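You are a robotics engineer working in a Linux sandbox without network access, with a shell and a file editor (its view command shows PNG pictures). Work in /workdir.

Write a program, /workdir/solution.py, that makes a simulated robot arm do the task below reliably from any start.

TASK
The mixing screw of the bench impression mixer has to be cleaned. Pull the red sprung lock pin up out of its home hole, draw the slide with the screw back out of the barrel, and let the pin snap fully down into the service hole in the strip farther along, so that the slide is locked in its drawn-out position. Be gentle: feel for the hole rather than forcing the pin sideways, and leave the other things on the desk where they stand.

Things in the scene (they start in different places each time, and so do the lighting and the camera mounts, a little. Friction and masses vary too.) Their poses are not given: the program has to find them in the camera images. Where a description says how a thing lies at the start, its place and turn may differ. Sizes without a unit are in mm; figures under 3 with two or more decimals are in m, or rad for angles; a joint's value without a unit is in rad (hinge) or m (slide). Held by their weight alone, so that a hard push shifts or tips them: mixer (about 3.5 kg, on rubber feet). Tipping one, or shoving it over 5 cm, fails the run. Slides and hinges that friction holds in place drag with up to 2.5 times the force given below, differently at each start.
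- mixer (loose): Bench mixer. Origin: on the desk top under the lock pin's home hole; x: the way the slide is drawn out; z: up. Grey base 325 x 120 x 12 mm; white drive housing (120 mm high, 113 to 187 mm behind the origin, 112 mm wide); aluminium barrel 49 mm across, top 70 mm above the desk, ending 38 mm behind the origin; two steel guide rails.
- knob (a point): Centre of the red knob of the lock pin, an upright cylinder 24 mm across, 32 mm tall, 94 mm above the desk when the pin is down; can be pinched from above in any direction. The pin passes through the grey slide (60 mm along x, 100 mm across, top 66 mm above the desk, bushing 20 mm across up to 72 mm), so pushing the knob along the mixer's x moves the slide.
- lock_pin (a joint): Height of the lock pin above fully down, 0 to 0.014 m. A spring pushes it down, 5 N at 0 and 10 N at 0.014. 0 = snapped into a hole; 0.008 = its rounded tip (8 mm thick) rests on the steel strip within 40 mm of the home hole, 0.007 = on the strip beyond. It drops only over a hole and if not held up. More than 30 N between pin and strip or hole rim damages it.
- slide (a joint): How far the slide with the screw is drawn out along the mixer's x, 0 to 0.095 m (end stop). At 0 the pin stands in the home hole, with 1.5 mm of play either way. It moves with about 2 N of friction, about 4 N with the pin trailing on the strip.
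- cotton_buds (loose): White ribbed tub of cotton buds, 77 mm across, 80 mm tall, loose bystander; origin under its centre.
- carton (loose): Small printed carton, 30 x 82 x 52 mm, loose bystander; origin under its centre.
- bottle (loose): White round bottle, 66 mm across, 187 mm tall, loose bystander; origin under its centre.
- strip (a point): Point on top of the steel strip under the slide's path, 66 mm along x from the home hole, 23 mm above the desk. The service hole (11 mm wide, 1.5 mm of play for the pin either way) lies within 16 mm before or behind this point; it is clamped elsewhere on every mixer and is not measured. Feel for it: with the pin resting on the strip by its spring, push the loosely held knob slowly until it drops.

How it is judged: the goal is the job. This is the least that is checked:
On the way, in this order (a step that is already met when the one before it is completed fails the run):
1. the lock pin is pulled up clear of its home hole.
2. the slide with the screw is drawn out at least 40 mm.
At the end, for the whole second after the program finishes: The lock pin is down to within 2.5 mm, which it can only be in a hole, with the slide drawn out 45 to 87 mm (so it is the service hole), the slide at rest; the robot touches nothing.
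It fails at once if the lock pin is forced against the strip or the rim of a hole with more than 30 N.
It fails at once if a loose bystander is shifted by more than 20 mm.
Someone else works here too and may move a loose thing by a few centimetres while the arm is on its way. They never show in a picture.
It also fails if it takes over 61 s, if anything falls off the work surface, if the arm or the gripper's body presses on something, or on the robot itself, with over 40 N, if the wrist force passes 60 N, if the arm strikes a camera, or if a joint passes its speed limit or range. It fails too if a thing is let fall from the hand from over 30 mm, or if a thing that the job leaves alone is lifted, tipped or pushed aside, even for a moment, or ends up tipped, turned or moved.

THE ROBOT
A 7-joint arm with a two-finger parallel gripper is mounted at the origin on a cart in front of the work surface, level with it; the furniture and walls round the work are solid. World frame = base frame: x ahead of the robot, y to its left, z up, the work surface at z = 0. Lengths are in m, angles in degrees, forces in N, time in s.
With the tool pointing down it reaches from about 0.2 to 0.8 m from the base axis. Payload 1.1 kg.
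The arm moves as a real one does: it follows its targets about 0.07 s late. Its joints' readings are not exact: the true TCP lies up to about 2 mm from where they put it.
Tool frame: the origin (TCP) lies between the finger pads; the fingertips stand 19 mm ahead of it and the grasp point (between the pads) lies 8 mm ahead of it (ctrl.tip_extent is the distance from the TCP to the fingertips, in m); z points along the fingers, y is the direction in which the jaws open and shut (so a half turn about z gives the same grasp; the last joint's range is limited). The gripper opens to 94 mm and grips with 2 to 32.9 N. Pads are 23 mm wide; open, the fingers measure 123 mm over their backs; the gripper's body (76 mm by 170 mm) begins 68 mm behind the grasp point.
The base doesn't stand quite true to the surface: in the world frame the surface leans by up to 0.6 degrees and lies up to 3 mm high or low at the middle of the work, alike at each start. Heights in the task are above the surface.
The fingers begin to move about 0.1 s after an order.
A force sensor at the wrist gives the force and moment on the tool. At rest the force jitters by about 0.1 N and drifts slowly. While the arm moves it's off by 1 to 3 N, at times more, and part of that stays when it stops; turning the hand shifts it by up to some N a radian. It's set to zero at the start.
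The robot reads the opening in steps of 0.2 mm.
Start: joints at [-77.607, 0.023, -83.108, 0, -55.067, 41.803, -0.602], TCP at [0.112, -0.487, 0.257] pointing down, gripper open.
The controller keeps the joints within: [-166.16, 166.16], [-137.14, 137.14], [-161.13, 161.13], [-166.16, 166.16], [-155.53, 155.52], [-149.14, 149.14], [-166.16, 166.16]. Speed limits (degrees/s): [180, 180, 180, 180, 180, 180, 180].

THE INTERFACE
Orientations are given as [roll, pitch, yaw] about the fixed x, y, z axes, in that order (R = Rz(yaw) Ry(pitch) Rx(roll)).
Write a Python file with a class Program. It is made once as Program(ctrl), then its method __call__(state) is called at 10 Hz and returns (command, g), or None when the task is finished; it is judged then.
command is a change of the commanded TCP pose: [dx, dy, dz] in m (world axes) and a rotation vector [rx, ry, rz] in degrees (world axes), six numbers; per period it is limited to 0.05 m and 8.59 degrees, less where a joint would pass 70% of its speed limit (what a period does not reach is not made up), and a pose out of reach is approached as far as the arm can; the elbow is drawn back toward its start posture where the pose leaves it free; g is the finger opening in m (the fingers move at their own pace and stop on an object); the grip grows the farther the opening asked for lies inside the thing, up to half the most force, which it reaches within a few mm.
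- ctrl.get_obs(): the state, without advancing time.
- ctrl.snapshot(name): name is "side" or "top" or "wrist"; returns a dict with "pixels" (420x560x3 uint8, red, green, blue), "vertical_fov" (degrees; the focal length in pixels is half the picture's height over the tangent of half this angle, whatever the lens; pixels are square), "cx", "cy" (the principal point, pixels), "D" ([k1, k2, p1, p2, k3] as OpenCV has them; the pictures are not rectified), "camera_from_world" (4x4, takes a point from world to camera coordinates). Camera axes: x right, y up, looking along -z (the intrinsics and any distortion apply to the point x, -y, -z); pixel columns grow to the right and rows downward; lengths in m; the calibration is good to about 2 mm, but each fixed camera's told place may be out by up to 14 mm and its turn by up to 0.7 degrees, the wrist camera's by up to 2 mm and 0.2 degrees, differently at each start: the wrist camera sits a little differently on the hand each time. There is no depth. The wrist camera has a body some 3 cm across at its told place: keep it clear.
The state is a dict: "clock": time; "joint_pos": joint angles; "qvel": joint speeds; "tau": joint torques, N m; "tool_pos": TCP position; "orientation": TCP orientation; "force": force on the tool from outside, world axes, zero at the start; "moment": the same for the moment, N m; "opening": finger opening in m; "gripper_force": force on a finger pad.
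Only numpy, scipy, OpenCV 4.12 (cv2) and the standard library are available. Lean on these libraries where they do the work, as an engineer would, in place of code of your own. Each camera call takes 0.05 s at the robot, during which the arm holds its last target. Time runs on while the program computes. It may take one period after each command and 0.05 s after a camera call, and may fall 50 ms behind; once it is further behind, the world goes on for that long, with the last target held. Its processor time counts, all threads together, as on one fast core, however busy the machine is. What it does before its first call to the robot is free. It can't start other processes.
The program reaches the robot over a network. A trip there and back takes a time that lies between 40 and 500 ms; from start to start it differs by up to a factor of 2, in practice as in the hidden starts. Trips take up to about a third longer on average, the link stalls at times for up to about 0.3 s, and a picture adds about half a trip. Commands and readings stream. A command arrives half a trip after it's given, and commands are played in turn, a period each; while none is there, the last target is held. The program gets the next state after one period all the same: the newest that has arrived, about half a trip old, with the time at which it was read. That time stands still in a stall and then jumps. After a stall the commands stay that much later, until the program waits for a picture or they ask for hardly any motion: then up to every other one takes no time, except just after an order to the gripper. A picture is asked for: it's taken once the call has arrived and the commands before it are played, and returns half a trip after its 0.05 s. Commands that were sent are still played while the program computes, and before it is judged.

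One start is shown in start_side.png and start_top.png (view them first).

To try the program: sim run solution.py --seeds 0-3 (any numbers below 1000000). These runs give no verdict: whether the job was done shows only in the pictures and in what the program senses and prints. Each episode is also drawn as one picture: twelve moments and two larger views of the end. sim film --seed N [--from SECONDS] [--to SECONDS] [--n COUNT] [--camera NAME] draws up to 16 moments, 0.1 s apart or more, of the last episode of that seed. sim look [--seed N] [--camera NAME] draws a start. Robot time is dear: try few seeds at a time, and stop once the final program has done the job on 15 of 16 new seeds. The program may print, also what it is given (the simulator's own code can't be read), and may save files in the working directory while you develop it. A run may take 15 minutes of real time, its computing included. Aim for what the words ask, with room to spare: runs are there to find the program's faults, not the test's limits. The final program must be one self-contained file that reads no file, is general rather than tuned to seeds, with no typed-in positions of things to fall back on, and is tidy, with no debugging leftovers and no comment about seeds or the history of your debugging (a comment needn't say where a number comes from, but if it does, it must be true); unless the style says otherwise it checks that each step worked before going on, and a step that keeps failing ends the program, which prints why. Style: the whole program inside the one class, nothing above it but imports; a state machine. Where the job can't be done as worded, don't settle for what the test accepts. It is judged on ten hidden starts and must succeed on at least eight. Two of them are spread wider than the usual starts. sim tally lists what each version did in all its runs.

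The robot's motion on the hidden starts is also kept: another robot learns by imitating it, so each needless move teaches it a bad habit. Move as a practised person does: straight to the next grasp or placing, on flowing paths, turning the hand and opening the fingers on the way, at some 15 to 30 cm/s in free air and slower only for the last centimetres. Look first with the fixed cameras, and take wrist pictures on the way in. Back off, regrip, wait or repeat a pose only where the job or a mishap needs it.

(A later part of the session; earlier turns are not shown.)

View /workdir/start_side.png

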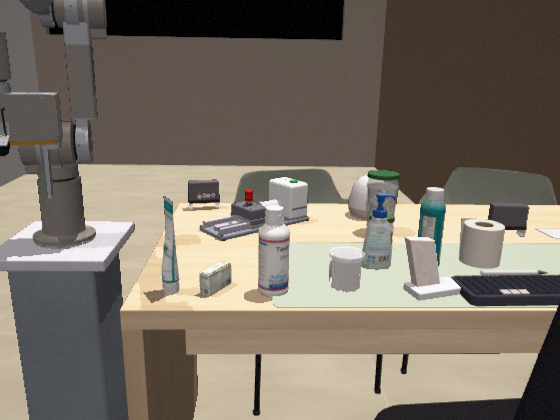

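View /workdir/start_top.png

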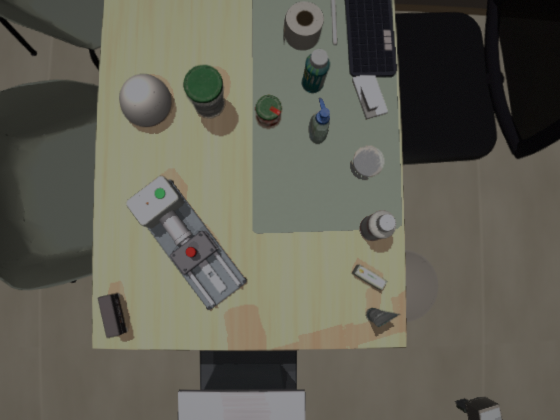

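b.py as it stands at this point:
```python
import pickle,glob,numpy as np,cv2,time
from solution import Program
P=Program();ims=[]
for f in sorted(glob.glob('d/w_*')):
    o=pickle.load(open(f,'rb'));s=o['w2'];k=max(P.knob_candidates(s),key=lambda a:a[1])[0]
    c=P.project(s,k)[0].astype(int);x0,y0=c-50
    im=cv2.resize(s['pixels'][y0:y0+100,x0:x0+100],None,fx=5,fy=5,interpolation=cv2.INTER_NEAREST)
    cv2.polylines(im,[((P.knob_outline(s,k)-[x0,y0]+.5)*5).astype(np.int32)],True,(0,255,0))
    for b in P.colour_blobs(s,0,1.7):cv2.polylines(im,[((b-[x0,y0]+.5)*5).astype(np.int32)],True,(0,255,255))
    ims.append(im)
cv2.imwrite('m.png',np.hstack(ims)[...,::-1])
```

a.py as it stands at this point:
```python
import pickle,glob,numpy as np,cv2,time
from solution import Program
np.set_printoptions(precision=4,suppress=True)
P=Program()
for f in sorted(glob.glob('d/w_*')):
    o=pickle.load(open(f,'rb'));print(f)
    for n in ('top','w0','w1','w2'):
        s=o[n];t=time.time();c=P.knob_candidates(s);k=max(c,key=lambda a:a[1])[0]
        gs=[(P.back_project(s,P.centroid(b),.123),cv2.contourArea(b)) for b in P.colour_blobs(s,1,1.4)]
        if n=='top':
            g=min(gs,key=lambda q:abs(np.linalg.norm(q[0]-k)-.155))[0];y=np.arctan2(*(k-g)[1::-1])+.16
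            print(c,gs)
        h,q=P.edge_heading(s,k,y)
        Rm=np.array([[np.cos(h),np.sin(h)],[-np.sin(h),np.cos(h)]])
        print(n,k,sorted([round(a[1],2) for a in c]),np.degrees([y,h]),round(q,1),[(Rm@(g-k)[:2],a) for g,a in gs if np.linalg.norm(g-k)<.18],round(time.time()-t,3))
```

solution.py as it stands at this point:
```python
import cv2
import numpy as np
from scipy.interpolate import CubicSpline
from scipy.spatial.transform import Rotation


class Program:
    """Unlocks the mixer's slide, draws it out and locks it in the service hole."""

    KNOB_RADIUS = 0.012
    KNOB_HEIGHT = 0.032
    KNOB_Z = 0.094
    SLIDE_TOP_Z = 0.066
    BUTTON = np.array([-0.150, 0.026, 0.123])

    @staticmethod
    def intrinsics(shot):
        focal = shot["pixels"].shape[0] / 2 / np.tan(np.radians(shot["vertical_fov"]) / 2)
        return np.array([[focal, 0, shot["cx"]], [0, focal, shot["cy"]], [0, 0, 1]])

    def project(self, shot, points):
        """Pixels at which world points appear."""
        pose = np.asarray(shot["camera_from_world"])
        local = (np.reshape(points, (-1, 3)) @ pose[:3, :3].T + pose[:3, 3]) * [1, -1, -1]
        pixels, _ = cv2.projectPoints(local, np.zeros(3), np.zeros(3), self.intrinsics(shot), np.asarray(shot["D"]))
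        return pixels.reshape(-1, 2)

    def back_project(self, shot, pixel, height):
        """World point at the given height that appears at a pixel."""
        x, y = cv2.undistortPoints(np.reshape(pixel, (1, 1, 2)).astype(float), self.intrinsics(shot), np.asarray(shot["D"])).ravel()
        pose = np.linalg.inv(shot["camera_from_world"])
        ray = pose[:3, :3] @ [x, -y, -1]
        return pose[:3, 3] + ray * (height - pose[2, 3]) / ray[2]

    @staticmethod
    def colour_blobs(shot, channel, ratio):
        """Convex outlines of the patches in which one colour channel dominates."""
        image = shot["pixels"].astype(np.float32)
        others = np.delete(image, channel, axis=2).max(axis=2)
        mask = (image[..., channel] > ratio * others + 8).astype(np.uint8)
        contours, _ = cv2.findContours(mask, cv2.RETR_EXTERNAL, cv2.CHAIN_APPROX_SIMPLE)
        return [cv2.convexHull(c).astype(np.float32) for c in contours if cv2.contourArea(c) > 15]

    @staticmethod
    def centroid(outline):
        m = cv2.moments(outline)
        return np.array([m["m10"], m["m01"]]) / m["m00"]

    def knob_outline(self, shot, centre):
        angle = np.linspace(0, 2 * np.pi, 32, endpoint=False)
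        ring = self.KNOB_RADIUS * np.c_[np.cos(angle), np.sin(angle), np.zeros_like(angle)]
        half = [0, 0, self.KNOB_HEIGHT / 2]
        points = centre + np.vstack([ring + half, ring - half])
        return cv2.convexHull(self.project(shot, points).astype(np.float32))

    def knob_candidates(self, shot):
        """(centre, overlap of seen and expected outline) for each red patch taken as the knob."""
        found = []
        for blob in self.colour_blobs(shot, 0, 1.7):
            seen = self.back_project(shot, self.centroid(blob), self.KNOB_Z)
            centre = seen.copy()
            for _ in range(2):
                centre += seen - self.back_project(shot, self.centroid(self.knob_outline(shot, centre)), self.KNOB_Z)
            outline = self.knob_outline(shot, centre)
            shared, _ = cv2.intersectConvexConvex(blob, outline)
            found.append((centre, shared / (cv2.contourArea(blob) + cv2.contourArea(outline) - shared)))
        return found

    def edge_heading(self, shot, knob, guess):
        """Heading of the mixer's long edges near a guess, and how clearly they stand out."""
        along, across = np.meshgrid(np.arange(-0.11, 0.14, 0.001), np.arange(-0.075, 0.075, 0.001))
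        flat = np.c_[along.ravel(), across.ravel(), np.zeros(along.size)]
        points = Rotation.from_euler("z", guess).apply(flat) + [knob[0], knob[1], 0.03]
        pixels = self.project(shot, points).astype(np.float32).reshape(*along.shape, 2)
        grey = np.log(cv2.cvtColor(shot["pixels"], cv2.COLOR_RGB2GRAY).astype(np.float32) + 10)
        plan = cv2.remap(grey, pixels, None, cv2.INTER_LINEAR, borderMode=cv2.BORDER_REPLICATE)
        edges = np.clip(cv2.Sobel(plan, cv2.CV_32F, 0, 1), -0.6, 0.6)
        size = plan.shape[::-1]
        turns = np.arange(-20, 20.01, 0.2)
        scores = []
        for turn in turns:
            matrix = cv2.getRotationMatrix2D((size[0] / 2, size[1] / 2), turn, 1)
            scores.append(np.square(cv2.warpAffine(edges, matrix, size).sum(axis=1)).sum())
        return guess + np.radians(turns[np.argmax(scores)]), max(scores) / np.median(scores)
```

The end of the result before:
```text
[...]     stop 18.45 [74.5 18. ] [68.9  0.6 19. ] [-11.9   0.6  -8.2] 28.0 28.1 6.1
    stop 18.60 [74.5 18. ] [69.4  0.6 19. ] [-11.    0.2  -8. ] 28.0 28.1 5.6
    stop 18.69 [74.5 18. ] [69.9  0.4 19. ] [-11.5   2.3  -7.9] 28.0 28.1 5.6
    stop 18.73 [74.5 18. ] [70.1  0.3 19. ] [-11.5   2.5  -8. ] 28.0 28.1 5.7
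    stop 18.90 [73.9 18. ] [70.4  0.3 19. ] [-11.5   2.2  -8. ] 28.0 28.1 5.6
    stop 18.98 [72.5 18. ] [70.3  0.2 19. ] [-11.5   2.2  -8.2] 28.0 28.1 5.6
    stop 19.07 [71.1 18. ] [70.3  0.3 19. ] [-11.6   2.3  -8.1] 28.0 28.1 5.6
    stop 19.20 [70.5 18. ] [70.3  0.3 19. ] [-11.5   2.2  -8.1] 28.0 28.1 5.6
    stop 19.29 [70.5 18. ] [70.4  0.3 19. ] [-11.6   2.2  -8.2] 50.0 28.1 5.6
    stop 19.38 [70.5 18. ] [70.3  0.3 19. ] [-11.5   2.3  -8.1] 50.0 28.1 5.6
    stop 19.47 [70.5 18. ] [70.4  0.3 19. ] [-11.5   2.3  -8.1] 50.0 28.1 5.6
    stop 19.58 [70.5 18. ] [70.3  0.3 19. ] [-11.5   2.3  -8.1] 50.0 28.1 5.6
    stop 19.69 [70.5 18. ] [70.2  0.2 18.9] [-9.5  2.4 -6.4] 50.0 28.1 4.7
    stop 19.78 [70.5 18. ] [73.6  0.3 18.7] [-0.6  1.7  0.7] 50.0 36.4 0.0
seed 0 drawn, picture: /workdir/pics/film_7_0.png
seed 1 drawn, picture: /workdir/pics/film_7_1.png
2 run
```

```bash
cd /workdir; cat > b.py <<'E'
import pickle,glob,numpy as np,cv2,time
from solution import Program
np.set_printoptions(precision=1,suppress=True)
P=Program();ims=[]
for f in sorted(glob.glob('d/e_*')):
    o=pickle.load(open(f,'rb'))
    ims.append(np.hstack([o[n]['pixels'] for n in ('w0','w1','w2')]))
    k=max(P.knob_candidates(o['w0']),key=lambda a:a[1])[0]
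    c=np.linalg.inv(o['w0']['camera_from_world'])[:3,0]
    h,_=P.edge_heading(o['w0'],k,np.arctan2(c[1],c[0]));M=np.array([[np.cos(h),np.sin(h)],[-np.sin(h),np.cos(h)]])
    for n in ('w1','w2'):
        q,i=max(P.knob_candidates(o[n]),key=lambda a:a[1]);print(M@(q-k)[:2]*1e3,i,np.degrees(P.edge_heading(o[n],k,h)[0]-h))
cv2.imwrite('m.png',np.vstack(ims)[...,::-1])
E
python3 b.py
```

View /workdir/m.png

View /workdir/pics/film_7_1.png

```text
[36.2  8.4] 0.3649437921140473 -7.63333123551244e-14
[64.8  9.8] 0.44041863621314403 -7.63333123551244e-14
[42.2  7.2] 0.42003891754642797 -7.63333123551244e-14
[79.   9.2] 0.42383601067318394 -7.63333123551244e-14
```

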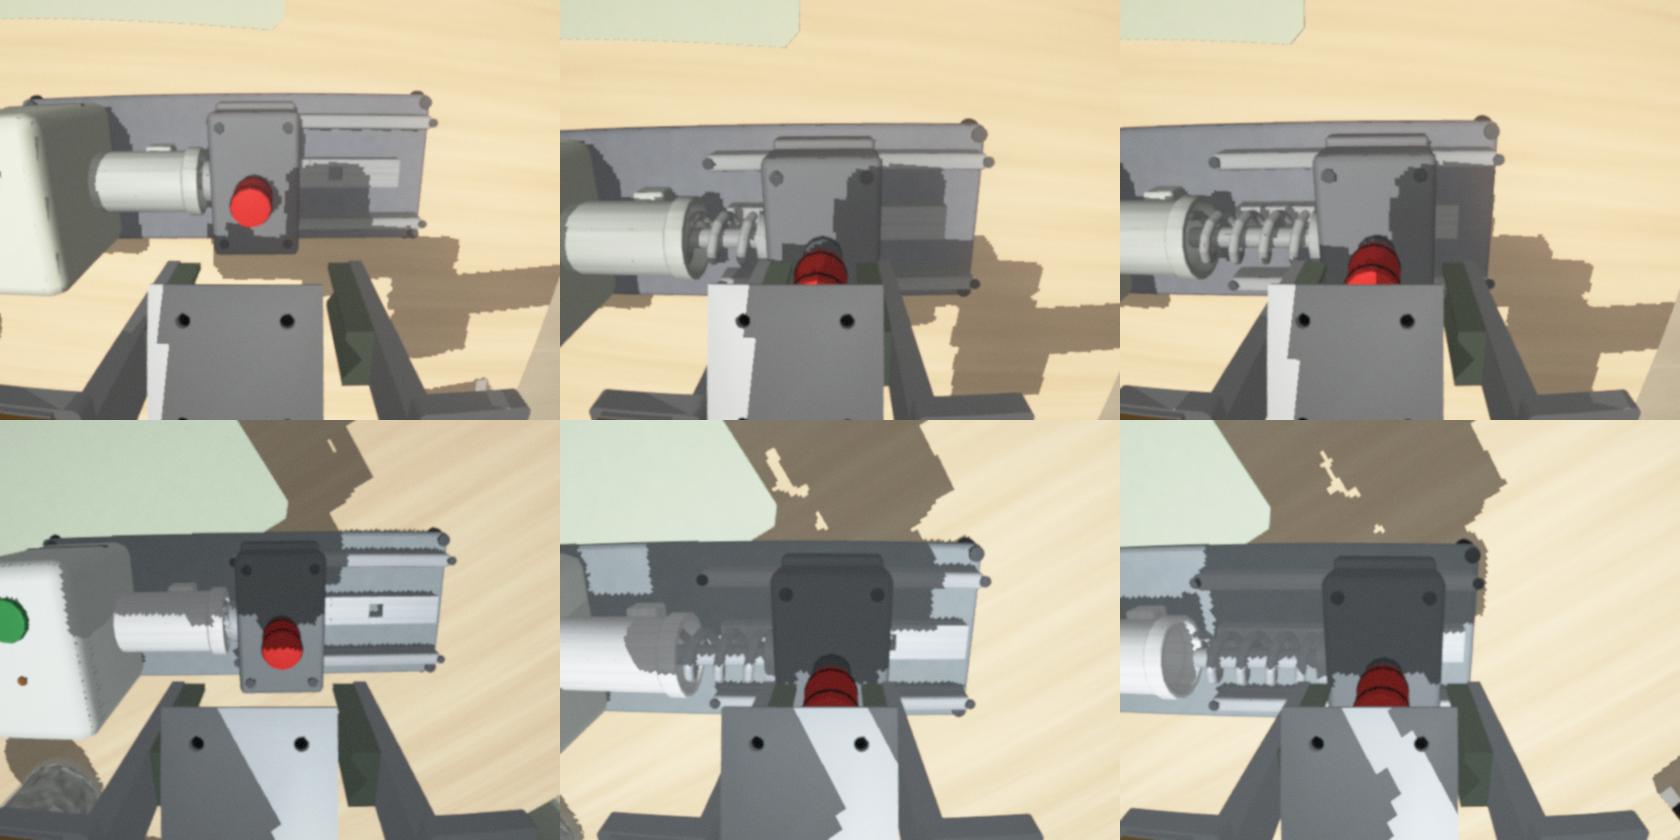

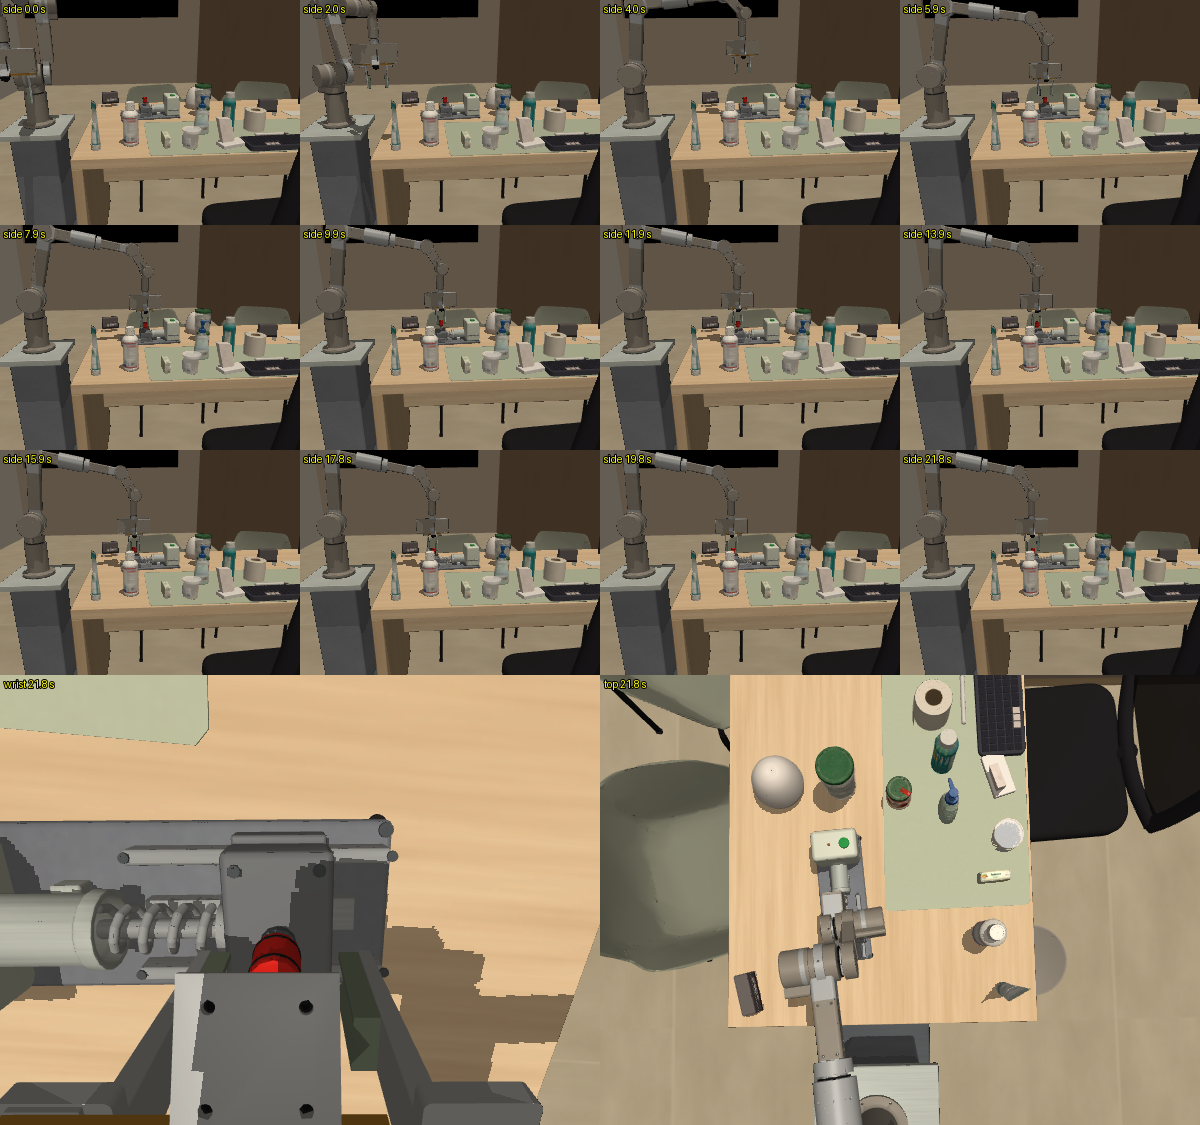

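```bash
cd /workdir; cat > solution.py <<'E'
import cv2
import numpy as np
from scipy.interpolate import BPoly
from scipy.spatial.transform import Rotation


class Program:
    """Unlocks the mixer's slide, draws it out and locks it in the service hole.

    A state machine: each state is a generator method that yields one command
    per period and returns the next state (None when the program is over).

        survey > approach > aim > descend > grip > lift > draw > feel > release > withdraw

    A failed check leads through `retry` to `back_off`, or to `give_up`.
    The jaws close along the slide's path, so that, once loosened, the rear pad
    pushes the knob while the pin is free to drop. Units: m, rad, N, s.
    """

    PERIOD = 0.1
    UP = np.array([0.0, 0.0, 1.0])
    ATTEMPTS = 3

    # The mixer.
    KNOB_RADIUS = 0.012
    KNOB_HEIGHT = 0.032
    KNOB_Z = 0.094
    BUTTON_OFFSET = np.array([-0.150, 0.026])  # green button on the housing, in the mixer's frame
    BUTTON_Z = 0.123
    BUTTON_RADIUS = 0.012
    PIN_CLEAR = 0.008  # pin height from which its tip clears the strip
    LOCK_RANGE = (0.045, 0.089)  # slide travel at which a stop can only be the service hole

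    # The hand.
    LOOK_Z = 0.175
    LOOK_SHIFT = 0.010  # keeps the knob out from behind the hand in the wrist picture
    GRASP_Z = KNOB_Z + 0.010
    OPEN, LOOSE, SHUT = 0.060, 0.029, 0.016
    WRIST_TURN_LIMIT = np.radians(150)
    STIFFNESS = 3000.0  # N/m, of the arm at the fingers

    # The job.
    LIFT = 0.010
    SET_DOWN_TRAVEL = 0.043
    SET_DOWN_HEIGHT = 0.007
    FEEL_SPEED = 0.008
    CREEP_SPEED = 0.003
    RIM_FORCE = 3.5  # push above the sliding drag that means the pin is caught
    FORCE_LIMIT = 18.0

    def __init__(self, ctrl):
        self.ctrl = ctrl
        self.obs = None
        self.target = None  # commanded TCP position
        self.yaw = None  # commanded yaw of the downward-pointing hand
        self.opening = self.OPEN
        self.knob = None  # centre of the knob at the home hole
        self.heading = None  # direction of the mixer's x
        self.home = None  # TCP position with the knob gripped at the home hole
        self.free_force = np.zeros(3)  # wrist reading with nothing touched
        self.failures = {}
        self.running = self.survey()

    def __call__(self, state):
        self.obs = state
        while self.running is not None:
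            try:
                return next(self.running)
            except StopIteration as finished:
                self.running = finished.value
        return None

    # ------------------------------------------------------------------ states

    def survey(self):
        """Find the mixer with the top camera."""
        self.target = np.array(self.obs["tool_pos"])
        self.yaw = np.radians(self.obs["orientation"][2])
        for _ in range(self.ATTEMPTS):
            found = self.find_mixer(self.ctrl.snapshot("top"))
            if found is not None:
                self.knob, self.heading = found
                return self.approach()
            yield self.command()
        print("Stopped: the top camera does not show the mixer.")
        return None

    def approach(self):
        """Arc over the things on the desk to above the knob, turning the hand on the way."""
        yaw = self.grasp_yaw()
        start, goal = self.target, self.look_position(yaw)
        rise = np.append(start[:2] + 0.3 * (goal - start)[:2], 0.30)
        sink = np.append(start[:2] + 0.93 * (goal - start)[:2], 0.33)
        yield from self.move([rise, sink, goal], speed=0.28, ramp=0.8, yaw=yaw)
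        return self.aim()

    def aim(self):
        """Locate the knob and the slide's direction with the wrist camera."""
        shot = self.ctrl.snapshot("wrist")
        near = [(overlap, centre) for centre, overlap in self.knob_candidates(shot)
                if overlap > 0.25 and np.linalg.norm(centre - self.knob) < 0.10]
        if not near:
            return self.retry("the wrist camera does not show the knob", self.back_off(self.LOOK_Z + 0.10))
        overlap, self.knob = max(near, key=lambda candidate: candidate[0])
        self.heading = self.edge_heading(shot, self.knob, self.heading)
        if overlap < 0.68:
            return self.retry("the knob is partly hidden", self.back_off(self.LOOK_Z))
        return self.descend()
        yield

    def descend(self):
        """Curve in over the knob and come straight down round it."""
        self.free_force = np.array(self.ctrl.get_obs()["force"])
        over = np.append(self.knob[:2], self.target[2] - 0.01)
        above = np.append(self.knob[:2], self.LOOK_Z - 0.025)
        grasp = np.append(self.knob[:2], self.GRASP_Z)
        arrived = yield from self.move([over, above, grasp], speed=0.15, ramp=0.7, yaw=self.aligned_yaw(),
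                                       blocked=lambda: np.linalg.norm(self.load()) > 8)
        if not arrived:
            return self.retry("the fingers hit something on the way down", self.back_off(self.LOOK_Z))
        return self.grip()

    def grip(self):
        """Pinch the knob and note where that puts the home hole."""
        self.opening = self.SHUT
        held = yield from self.wait_for(self.holding, timeout=1.5)
        if not held:
            return self.retry("the knob is not between the fingers", self.back_off(self.LOOK_Z))
        axis = self.axis()
        self.home = np.array(self.obs["tool_pos"]) + axis * (self.load() @ axis) / self.STIFFNESS
        return self.lift()

    def lift(self):
        """Pull the pin clear of its hole; the spring's pull shows that it came along."""
        yield from self.move([self.home + self.LIFT * self.UP], speed=0.04, ramp=0.3)
        raised = yield from self.wait_for(lambda: self.pin_height() > self.PIN_CLEAR, timeout=1.5)
        if not (raised and self.holding() and self.load()[2] < -4):
            yield from self.move([self.home], speed=0.04, ramp=0.3)
            return self.retry("the pin did not come up", self.back_off(self.LOOK_Z))
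        return self.draw()

    def draw(self):
        """Draw the slide to just short of the nearest place for the hole, easing the pin down to the strip."""
        end = self.home + self.SET_DOWN_TRAVEL * self.axis() + self.SET_DOWN_HEIGHT * self.UP
        arrived = yield from self.move([end], speed=0.035, ramp=0.5,
                                       blocked=lambda: -self.load() @ self.axis() > self.FORCE_LIMIT)
        if not arrived:
            return self.give_up("the slide jams")
        return self.feel()

    def feel(self):
        """Push the loosely held knob along the strip until the pin has dropped and is caught.

        The push slackens as the pin snaps in; from there the hand only creeps,
        until the hole's far rim stops the slide.
        """
        self.opening = self.LOOSE
        axis = self.axis()
        gap = self.LOOSE / 2 - self.KNOB_RADIUS
        drags = []
        loosened_at = None
        creep_until = 0.0
        while (self.target - self.home) @ axis - gap < self.LOCK_RANGE[1] + 0.006:
            travel = (self.obs["tool_pos"] - self.home) @ axis - gap
            if loosened_at is None and self.obs["opening"] > self.LOOSE - 0.002:
                loosened_at = travel
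            if loosened_at is not None:
                push = 2 * self.obs["gripper_force"]  # the reading is the mean of the two pads
                drag = np.median(drags) if len(drags) >= 4 else None
                if drag is not None and push > drag + self.RIM_FORCE or push > self.FORCE_LIMIT:
                    if not self.LOCK_RANGE[0] < travel < self.LOCK_RANGE[1]:
                        return self.give_up(f"the slide stops at {travel * 1000:.0f} mm, where there is no hole")
                    return self.release()
                if drag is None:
                    uneven = push < 1 and travel > loosened_at + gap + 0.001
                else:
                    uneven = not 0.6 * drag < push < drag + 1.5
                if uneven:
                    creep_until = travel + 0.005
                if push > 1:
                    drags.append(push)
            speed = self.CREEP_SPEED if travel < creep_until else self.FEEL_SPEED
            yield self.command(self.target + axis * speed * self.PERIOD)
        return self.give_up("the pin found no hole")

    def release(self):
        """Let go of the knob."""
        self.opening = self.OPEN
        free = yield from self.wait_for(lambda: self.obs["opening"] > self.LOOSE + 0.004, timeout=1.5)
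        if not free:
            print("Stopped: the fingers do not open.")
            return None
        return self.withdraw()

    def withdraw(self):
        """Rise clear of the mixer."""
        yield from self.move([np.append(self.target[:2], self.LOOK_Z)], speed=0.18, ramp=0.5)
        return None

    def retry(self, reason, recovery):
        """The recovery state, unless this failure has come up too often."""
        self.failures[reason] = self.failures.get(reason, 0) + 1
        if self.failures[reason] >= self.ATTEMPTS:
            return self.give_up(reason)
        print(f"Trying again: {reason}.")
        return recovery

    def back_off(self, height):
        """Open, rise and move to where the wrist camera should see the knob."""
        self.opening = self.OPEN
        yield from self.wait_for(lambda: self.obs["opening"] > self.LOOSE + 0.004, timeout=1.5)
        yaw = self.aligned_yaw()
        clear = np.append(self.target[:2], height)
        goal = np.append(self.look_position(yaw)[:2], height)
        yield from self.move([clear, clear, goal], speed=0.18, ramp=0.5, yaw=yaw)
        return self.aim()

    def give_up(self, reason):
        """Say why the job cannot go on and leave the mixer alone."""
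        print(f"Stopped: {reason}.")
        return (yield from self.release())

    # ------------------------------------------------------------------ motion

    def command(self, position=None, yaw=None):
        """The command that takes the target to a position and yaw; by default it holds still."""
        position = self.target if position is None else position
        yaw = self.yaw if yaw is None else yaw
        change = np.r_[position - self.target, 0, 0, np.degrees(yaw - self.yaw)]
        self.target, self.yaw = position, yaw
        return change, self.opening

    def move(self, points, speed, ramp, yaw=None, blocked=lambda: False):
        """Follow the Bezier curve from the target through these control points. False if blocked."""
        curve = BPoly(np.array([self.target, *points])[:, None], [0, 1])
        knots = np.linspace(0, 1, 200)
        distance = np.r_[0, np.cumsum(np.linalg.norm(np.diff(curve(knots), axis=0), axis=1))]
        first_yaw = self.yaw
        turn = 0.0 if yaw is None else yaw - first_yaw
        duration = max(distance[-1] / speed, abs(turn) / np.radians(50), self.PERIOD)
        steps = np.convolve(np.ones(int(np.ceil(duration / self.PERIOD))),
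                            np.hanning(round(ramp / self.PERIOD) + 2)[1:-1])
        for share in np.cumsum(steps) / steps.sum():
            if blocked():
                return False
            yield self.command(curve(np.interp(share * distance[-1], distance, knots)), first_yaw + share * turn)
        return True

    def wait_for(self, condition, timeout):
        """Hold still until a condition is met. False on timeout."""
        for _ in range(round(timeout / self.PERIOD)):
            if condition():
                return True
            yield self.command()
        return condition()

    def axis(self):
        return np.array([np.cos(self.heading), np.sin(self.heading), 0.0])

    def look_position(self, yaw):
        return np.append(self.knob[:2] + self.LOOK_SHIFT * np.array([np.cos(yaw), np.sin(yaw)]), self.LOOK_Z)

    def grasp_yaw(self):
        """Yaw that lines the jaws up with the slide and keeps the last joint well within its range."""
        swing = np.arctan2(self.knob[1], self.knob[0]) - np.arctan2(self.target[1], self.target[0])
        neutral = self.yaw + swing + np.radians(self.obs["joint_pos"][6])
        turn = (self.heading - np.pi / 2 - neutral + np.pi) % (2 * np.pi) - np.pi
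        if abs(turn) > self.WRIST_TURN_LIMIT:
            turn -= np.copysign(np.pi, turn)
        return neutral + turn

    def aligned_yaw(self):
        """Yaw nearest the present one that lines the jaws up with the slide."""
        return self.yaw + (self.heading - self.yaw) % np.pi - np.pi / 2

    # ------------------------------------------------------------------- touch

    def load(self):
        return self.obs["force"] - self.free_force

    def holding(self):
        return self.obs["gripper_force"] > 10 and abs(self.obs["opening"] - 2 * self.KNOB_RADIUS) < 0.002

    def pin_height(self):
        return self.obs["tool_pos"][2] - self.home[2]

    # ------------------------------------------------------------------ vision

    def find_mixer(self, shot):
        """(knob centre, heading) from the red knob and green button that fit the mixer best, or None."""
        buttons = []
        for blob in self.colour_blobs(shot, channel=1, ratio=1.35):
            rim = self.back_project(shot, blob, self.BUTTON_Z)[:, :2].astype(np.float32)
            buttons.append(cv2.minEnclosingCircle(rim))
        best, least_misfit = None, 0.02
        for knob, overlap in self.knob_candidates(shot):
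            for centre, radius in buttons:
                offset = centre - knob[:2]
                misfit = (abs(np.linalg.norm(offset) - np.linalg.norm(self.BUTTON_OFFSET))
                          + 2 * abs(radius - self.BUTTON_RADIUS) + 0.03 * max(0.7 - overlap, 0))
                if overlap > 0.4 and misfit < least_misfit:
                    heading = np.arctan2(*offset[::-1]) - np.arctan2(*self.BUTTON_OFFSET[::-1])
                    best, least_misfit = (knob, heading), misfit
        return best

    def knob_candidates(self, shot):
        """For each red patch: the knob centre that would explain it, and how well the outlines overlap."""
        found = []
        for blob in self.colour_blobs(shot, channel=0, ratio=1.6):
            seen = self.back_project(shot, self.centroid(blob), self.KNOB_Z)[0]
            centre = seen
            for _ in range(2):
                expected = self.centroid(self.knob_outline(shot, centre))
                centre = centre + seen - self.back_project(shot, expected, self.KNOB_Z)[0]
            outline = self.knob_outline(shot, centre)
            shared, _ = cv2.intersectConvexConvex(blob, outline)
            found.append((centre, shared / (cv2.contourArea(blob) + cv2.contourArea(outline) - shared)))
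        return found

    def knob_outline(self, shot, centre):
        """Outline in the picture of a knob standing at this centre."""
        angle = np.linspace(0, 2 * np.pi, 32, endpoint=False)
        ring = centre + self.KNOB_RADIUS * np.c_[np.cos(angle), np.sin(angle), np.zeros_like(angle)]
        half = self.KNOB_HEIGHT / 2 * self.UP
        return cv2.convexHull(self.project(shot, np.vstack([ring + half, ring - half])))

    def edge_heading(self, shot, knob, guess):
        """Heading, near a guess, along which the mixer's long edges line up best in a plan view."""
        along, across = np.meshgrid(np.arange(-0.11, 0.14, 0.001), np.arange(-0.075, 0.06, 0.001))
        flat = np.c_[along.ravel(), across.ravel(), np.zeros(along.size)]
        points = Rotation.from_euler("z", guess).apply(flat) + [knob[0], knob[1], 0.03]
        pixels = self.project(shot, points).reshape(*along.shape, 2)
        grey = np.log(cv2.cvtColor(shot["pixels"], cv2.COLOR_RGB2GRAY).astype(np.float32) + 10)
        plan = cv2.remap(grey, pixels, None, cv2.INTER_LINEAR, borderMode=cv2.BORDER_REPLICATE)
        edges = cv2.GaussianBlur(np.clip(cv2.Sobel(plan, cv2.CV_32F, 0, 1), -0.6, 0.6), (0, 0), 1.0)
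        width, height = plan.shape[::-1]

        def sharpness(turn):
            matrix = cv2.getRotationMatrix2D((width / 2, height / 2), turn, 1)
            return np.square(cv2.warpAffine(edges, matrix, (width, height), flags=cv2.INTER_CUBIC).sum(axis=1)).sum()

        coarse = max(np.arange(-24, 25), key=lambda turn: sharpness(float(turn)))
        return guess + np.radians(max(coarse + np.linspace(-0.95, 0.95, 20), key=sharpness))

    @staticmethod
    def colour_blobs(shot, channel, ratio):
        """Convex outlines of the patches in which one colour channel dominates."""
        image = shot["pixels"].astype(np.float32)
        others = np.maximum(image[..., channel - 1], image[..., channel - 2])
        mask = (image[..., channel] > ratio * others + 6).astype(np.uint8)
        mask = cv2.morphologyEx(mask, cv2.MORPH_CLOSE, np.ones((5, 5), np.uint8))
        contours, _ = cv2.findContours(mask, cv2.RETR_EXTERNAL, cv2.CHAIN_APPROX_SIMPLE)
        return [cv2.convexHull(c).astype(np.float32) for c in contours if cv2.contourArea(c) > 15]

    @staticmethod
    def centroid(outline):
        moments = cv2.moments(outline)
        return np.array([moments["m10"], moments["m01"]]) / moments["m00"]

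    @staticmethod
    def lens(shot):
        """Camera matrix and distortion as OpenCV takes them."""
        focal = shot["pixels"].shape[0] / 2 / np.tan(np.radians(shot["vertical_fov"]) / 2)
        return np.array([[focal, 0, shot["cx"]], [0, focal, shot["cy"]], [0, 0, 1]]), np.asarray(shot["D"])

    def project(self, shot, points):
        """Pixels at which world points appear."""
        pose = np.asarray(shot["camera_from_world"])
        local = (points @ pose[:3, :3].T + pose[:3, 3]) * [1, -1, -1]
        pixels, _ = cv2.projectPoints(local, np.zeros(3), np.zeros(3), *self.lens(shot))
        return pixels.reshape(-1, 2).astype(np.float32)

    def back_project(self, shot, pixels, height):
        """World points at the given height that appear at these pixels."""
        x, y = cv2.undistortPoints(np.reshape(pixels, (-1, 1, 2)).astype(float), *self.lens(shot)).reshape(-1, 2).T
        pose = np.linalg.inv(shot["camera_from_world"])
        rays = np.c_[x, -y, -np.ones_like(x)] @ pose[:3, :3].T
        return pose[:3, 3] + rays * (height - pose[2, 3]) / rays[:, 2:]
E
cat > wrap.txt <<'E'

import pickle,time
class Rec:
    def __init__(s,c): s.c=c;s.shots=[]
    def snapshot(s,n):
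        r=s.c.snapshot(n);s.shots.append((n,r));return r
    def get_obs(s): return s.c.get_obs()
class Program(Base):
    def __init__(s,c):
        super().__init__(Rec(c));s.log=[];s.tail=0
    def __call__(s,st):
        r=super().__call__(st)
        s.log.append(dict(ph=s.running.__name__ if s.running else 'end',st=st,tg=s.target.copy(),op=s.opening,knob=s.knob,h=s.heading))
        if r is None:
            s.ctrl.snapshot('wrist');s.ctrl.snapshot('side')
            f='d/r_%d.pkl'%(time.time()*1e6);print(f)
            pickle.dump(dict(log=s.log,shots=s.ctrl.shots,home=s.home,h=s.heading,ff=s.free_force),open(f,'wb'))
        return r
E
cat > dev.sh <<'E'
(sed 's/^class Program:/class Base:/' solution.py; cat wrap.txt) > dev.py
sim run dev.py --seeds $1 | tee last.txt | grep -v drawn
E
cat > plot.py <<'E'
import re,pickle,numpy as np,cv2,sys
t=open('last.txt').read();runs=re.findall(r'seed (\d+): .*?(d/r_\d+.pkl)',t,re.S)
rows=[]
for sd,f in runs:
    o=pickle.load(open(f,'rb'));L=[l for l in o['log'] if l['ph'] in('grip','lift','draw','feel','release','withdraw','give_up')]
    im=np.full((300,1000,3),255,np.uint8)
    if o['home'] is not None:
        h=o['h'];M=np.array([[np.cos(h),np.sin(h),0],[-np.sin(h),np.cos(h),0],[0,0,1]])
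        T=np.array([l['st']['clock'] for l in L]);T0=T[0]
        P=np.array([M@(l['st']['tool_pos']-o['home']) for l in L])*1e3;C=np.array([M@(l['tg']-o['home']) for l in L])*1e3
        F=np.array([M@(l['st']['force']-o['ff']) for l in L]);G=np.array([2*l['st']['gripper_force'] for l in L])
        for v in range(-15,21,5): cv2.line(im,(0,170-v*8),(1000,170-v*8),(150,150,150) if v==0 else (225,225,225))
        def pl(y,c,w=1): cv2.polylines(im,[np.c_[(T-T0)*80,170-np.clip(y,-16,21)*8].astype(np.int32)],False,c,w,cv2.LINE_AA)
        pl(P[:,0]/5,(0,0,0));pl(P[:,2],(255,0,0));pl(C[:,2],(255,200,150));pl(G,(0,0,255),2);pl(F[:,2],(0,160,0));pl(F[:,0],(200,0,200));pl(F[:,1],(0,200,220))
        for i,l in enumerate(L):
            if i==0 or l['ph']!=L[i-1]['ph']: x=int((T[i]-T0)*80);cv2.line(im,(x,0),(x,300),(180,180,180));cv2.putText(im,l['ph'],(x+2,295),0,.4,(0,0,0))
        k0=o['log'][0];k1=o['log'][-1];fe=np.array([l['ph'] in('feel','release') and l['st']['opening']>.027 for l in L])
        print(sd,'top->wrist',np.round((k1['knob']-k0['knob'])[:2]*1e3,1),'%.1f'%np.degrees(k1['h']-k0['h']),'knob',k1['knob'][:2].round(3),'hd %.0f'%(np.degrees(h)%360),'j7 %.0f'%k1['st']['joint_pos'][6],'home',(M@(o['home']-k1['knob'])*1e3).round(1),'maxpush %.1f'%G[fe].max(),'drag %.1f'%np.median(G[fe]),'stop %.1f'%(P[[l['ph']=='feel' for l in L]][-1,0]-2.5))
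    cv2.putText(im,sd,(900,30),0,.8,(0,0,0),2)
    w=[s['pixels'] for n,s in o['shots'] if n=='wrist']
    rows.append(np.hstack([im,w[0][20:320,120:450,::-1],w[-1][20:320,60:390,::-1]]))
for i in range(0,len(rows),4): cv2.imwrite('m%d.png'%(i//4),np.vstack(rows[i:i+4]))
E
cat > a.py <<'E'
import pickle,glob,numpy as np,cv2,time
from solution import Program
P=Program(None)
for f in sorted(glob.glob('d/[we]_*')):
    o=pickle.load(open(f,'rb'));k,h=P.find_mixer(o['top']);t=time.time()
    print(k.round(3),np.degrees(h).round(1),[np.degrees([P.edge_heading(o[n],k,h+d) for d in (0,.11)]).round(2) for n in ('w0','w1','w2')],[round(max(i for _,i in P.knob_candidates(o[n])),2) for n in ('top','w0','w1','w2')],(time.time()-t)/6)
E
python3 a.py; bash dev.sh 0-3; python3 plot.py
```

View /workdir/m0.png

```text
[0.546 0.094 0.094] -175.0 [array([-175.56, -175.46]), array([-174.16, -173.96]), array([-174.26, -172.86])] [0.77, 0.85, 0.37, 0.45] 0.3985828161239624
[0.601 0.028 0.094] -210.6 [array([-209.65, -209.65]), array([-207.25, -207.25]), array([-209.05, -209.05])] [0.76, 0.84, 0.42, 0.43] 0.3179072141647339
[0.601 0.028 0.094] -210.6 [array([-210.25, -210.15]), array([-209.65, -209.55]), array([-209.55, -209.35])] [0.76, 0.83, 0.85, 0.85] 0.062103867530822754
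[0.546 0.094 0.094] -175.0 [array([-175.36, -174.96]), array([-175.56, -174.76]), array([-175.26, -175.06])] [0.77, 0.83, 0.84, 0.87] 0.0757613976796468
[ 0.604 -0.044  0.094] -187.6 [array([-187.92, -188.31]), array([-187.82, -187.71]), array([-187.32, -187.41])] [0.76, 0.8, 0.81, 0.82] 0.5813907782236735
seed 0: ran (25.11 s, 0.82 s of it while the program computed)
  peaks (forces smoothed over 0.04 s; joint_speed as a share of its limit): {'wrist_N': 12.37, 'joint_speed': 0.3}
  printed:
    Trying again: the pin did not come up.
    Trying again: the pin did not come up.
    Stopped: the pin did not come up.
    d/r_1799223529143614.pkl
seed 1: ran (17.86 s, 0.87 s of it while the program computed)
  peaks (forces smoothed over 0.04 s; joint_speed as a share of its limit): {'wrist_N': 15.08, 'joint_speed': 0.25}
  printed:
    d/r_1799223524538064.pkl
seed 2: ran (19.24 s, 1.01 s of it while the program computed)
  peaks (forces smoothed over 0.04 s; joint_speed as a share of its limit): {'wrist_N': 13.45, 'joint_speed': 0.25}
  printed:
    d/r_1799223524857900.pkl
seed 3: ran (24.93 s, 0.05 s of it while the program computed)
  peaks (forces smoothed over 0.04 s; joint_speed as a share of its limit): {'wrist_N': 12.06, 'joint_speed': 0.28}
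  printed:
    Trying again: the pin did not come up.
    Trying again: the pin did not come up.
    Stopped: the pin did not come up.
    d/r_1799223531707466.pkl
4 run
Traceback (most recent call last):
  File "/workdir/plot.py", line 18, in <module>
    print(sd,'top->wrist',np.round((k1['knob']-k0['knob'])[:2]*1e3,1),'%.1f'%np.degrees(k1['h']-k0['h']),'knob',k1['knob'][:2].round(3),'hd %.0f'%(np.degrees(h)%360),'j7 %.0f'%k1['st']['joint_pos'][6],'home',(M@(o['home']-k1['knob'])*1e3).round(1),'maxpush %.1f'%G[fe].max(),'drag %.1f'%np.median(G[fe]),'stop %.1f'%(P[[l['ph']=='feel' for l in L]][-1,0]-2.5))
                                                                                                                                                                                                                                                                       ~~~~~~~~~^^
ValueError: zero-size array to reduction operation maximum which has no identity
```

```text
The path /workdir/m0.png does not exist. Please provide a valid path.
```

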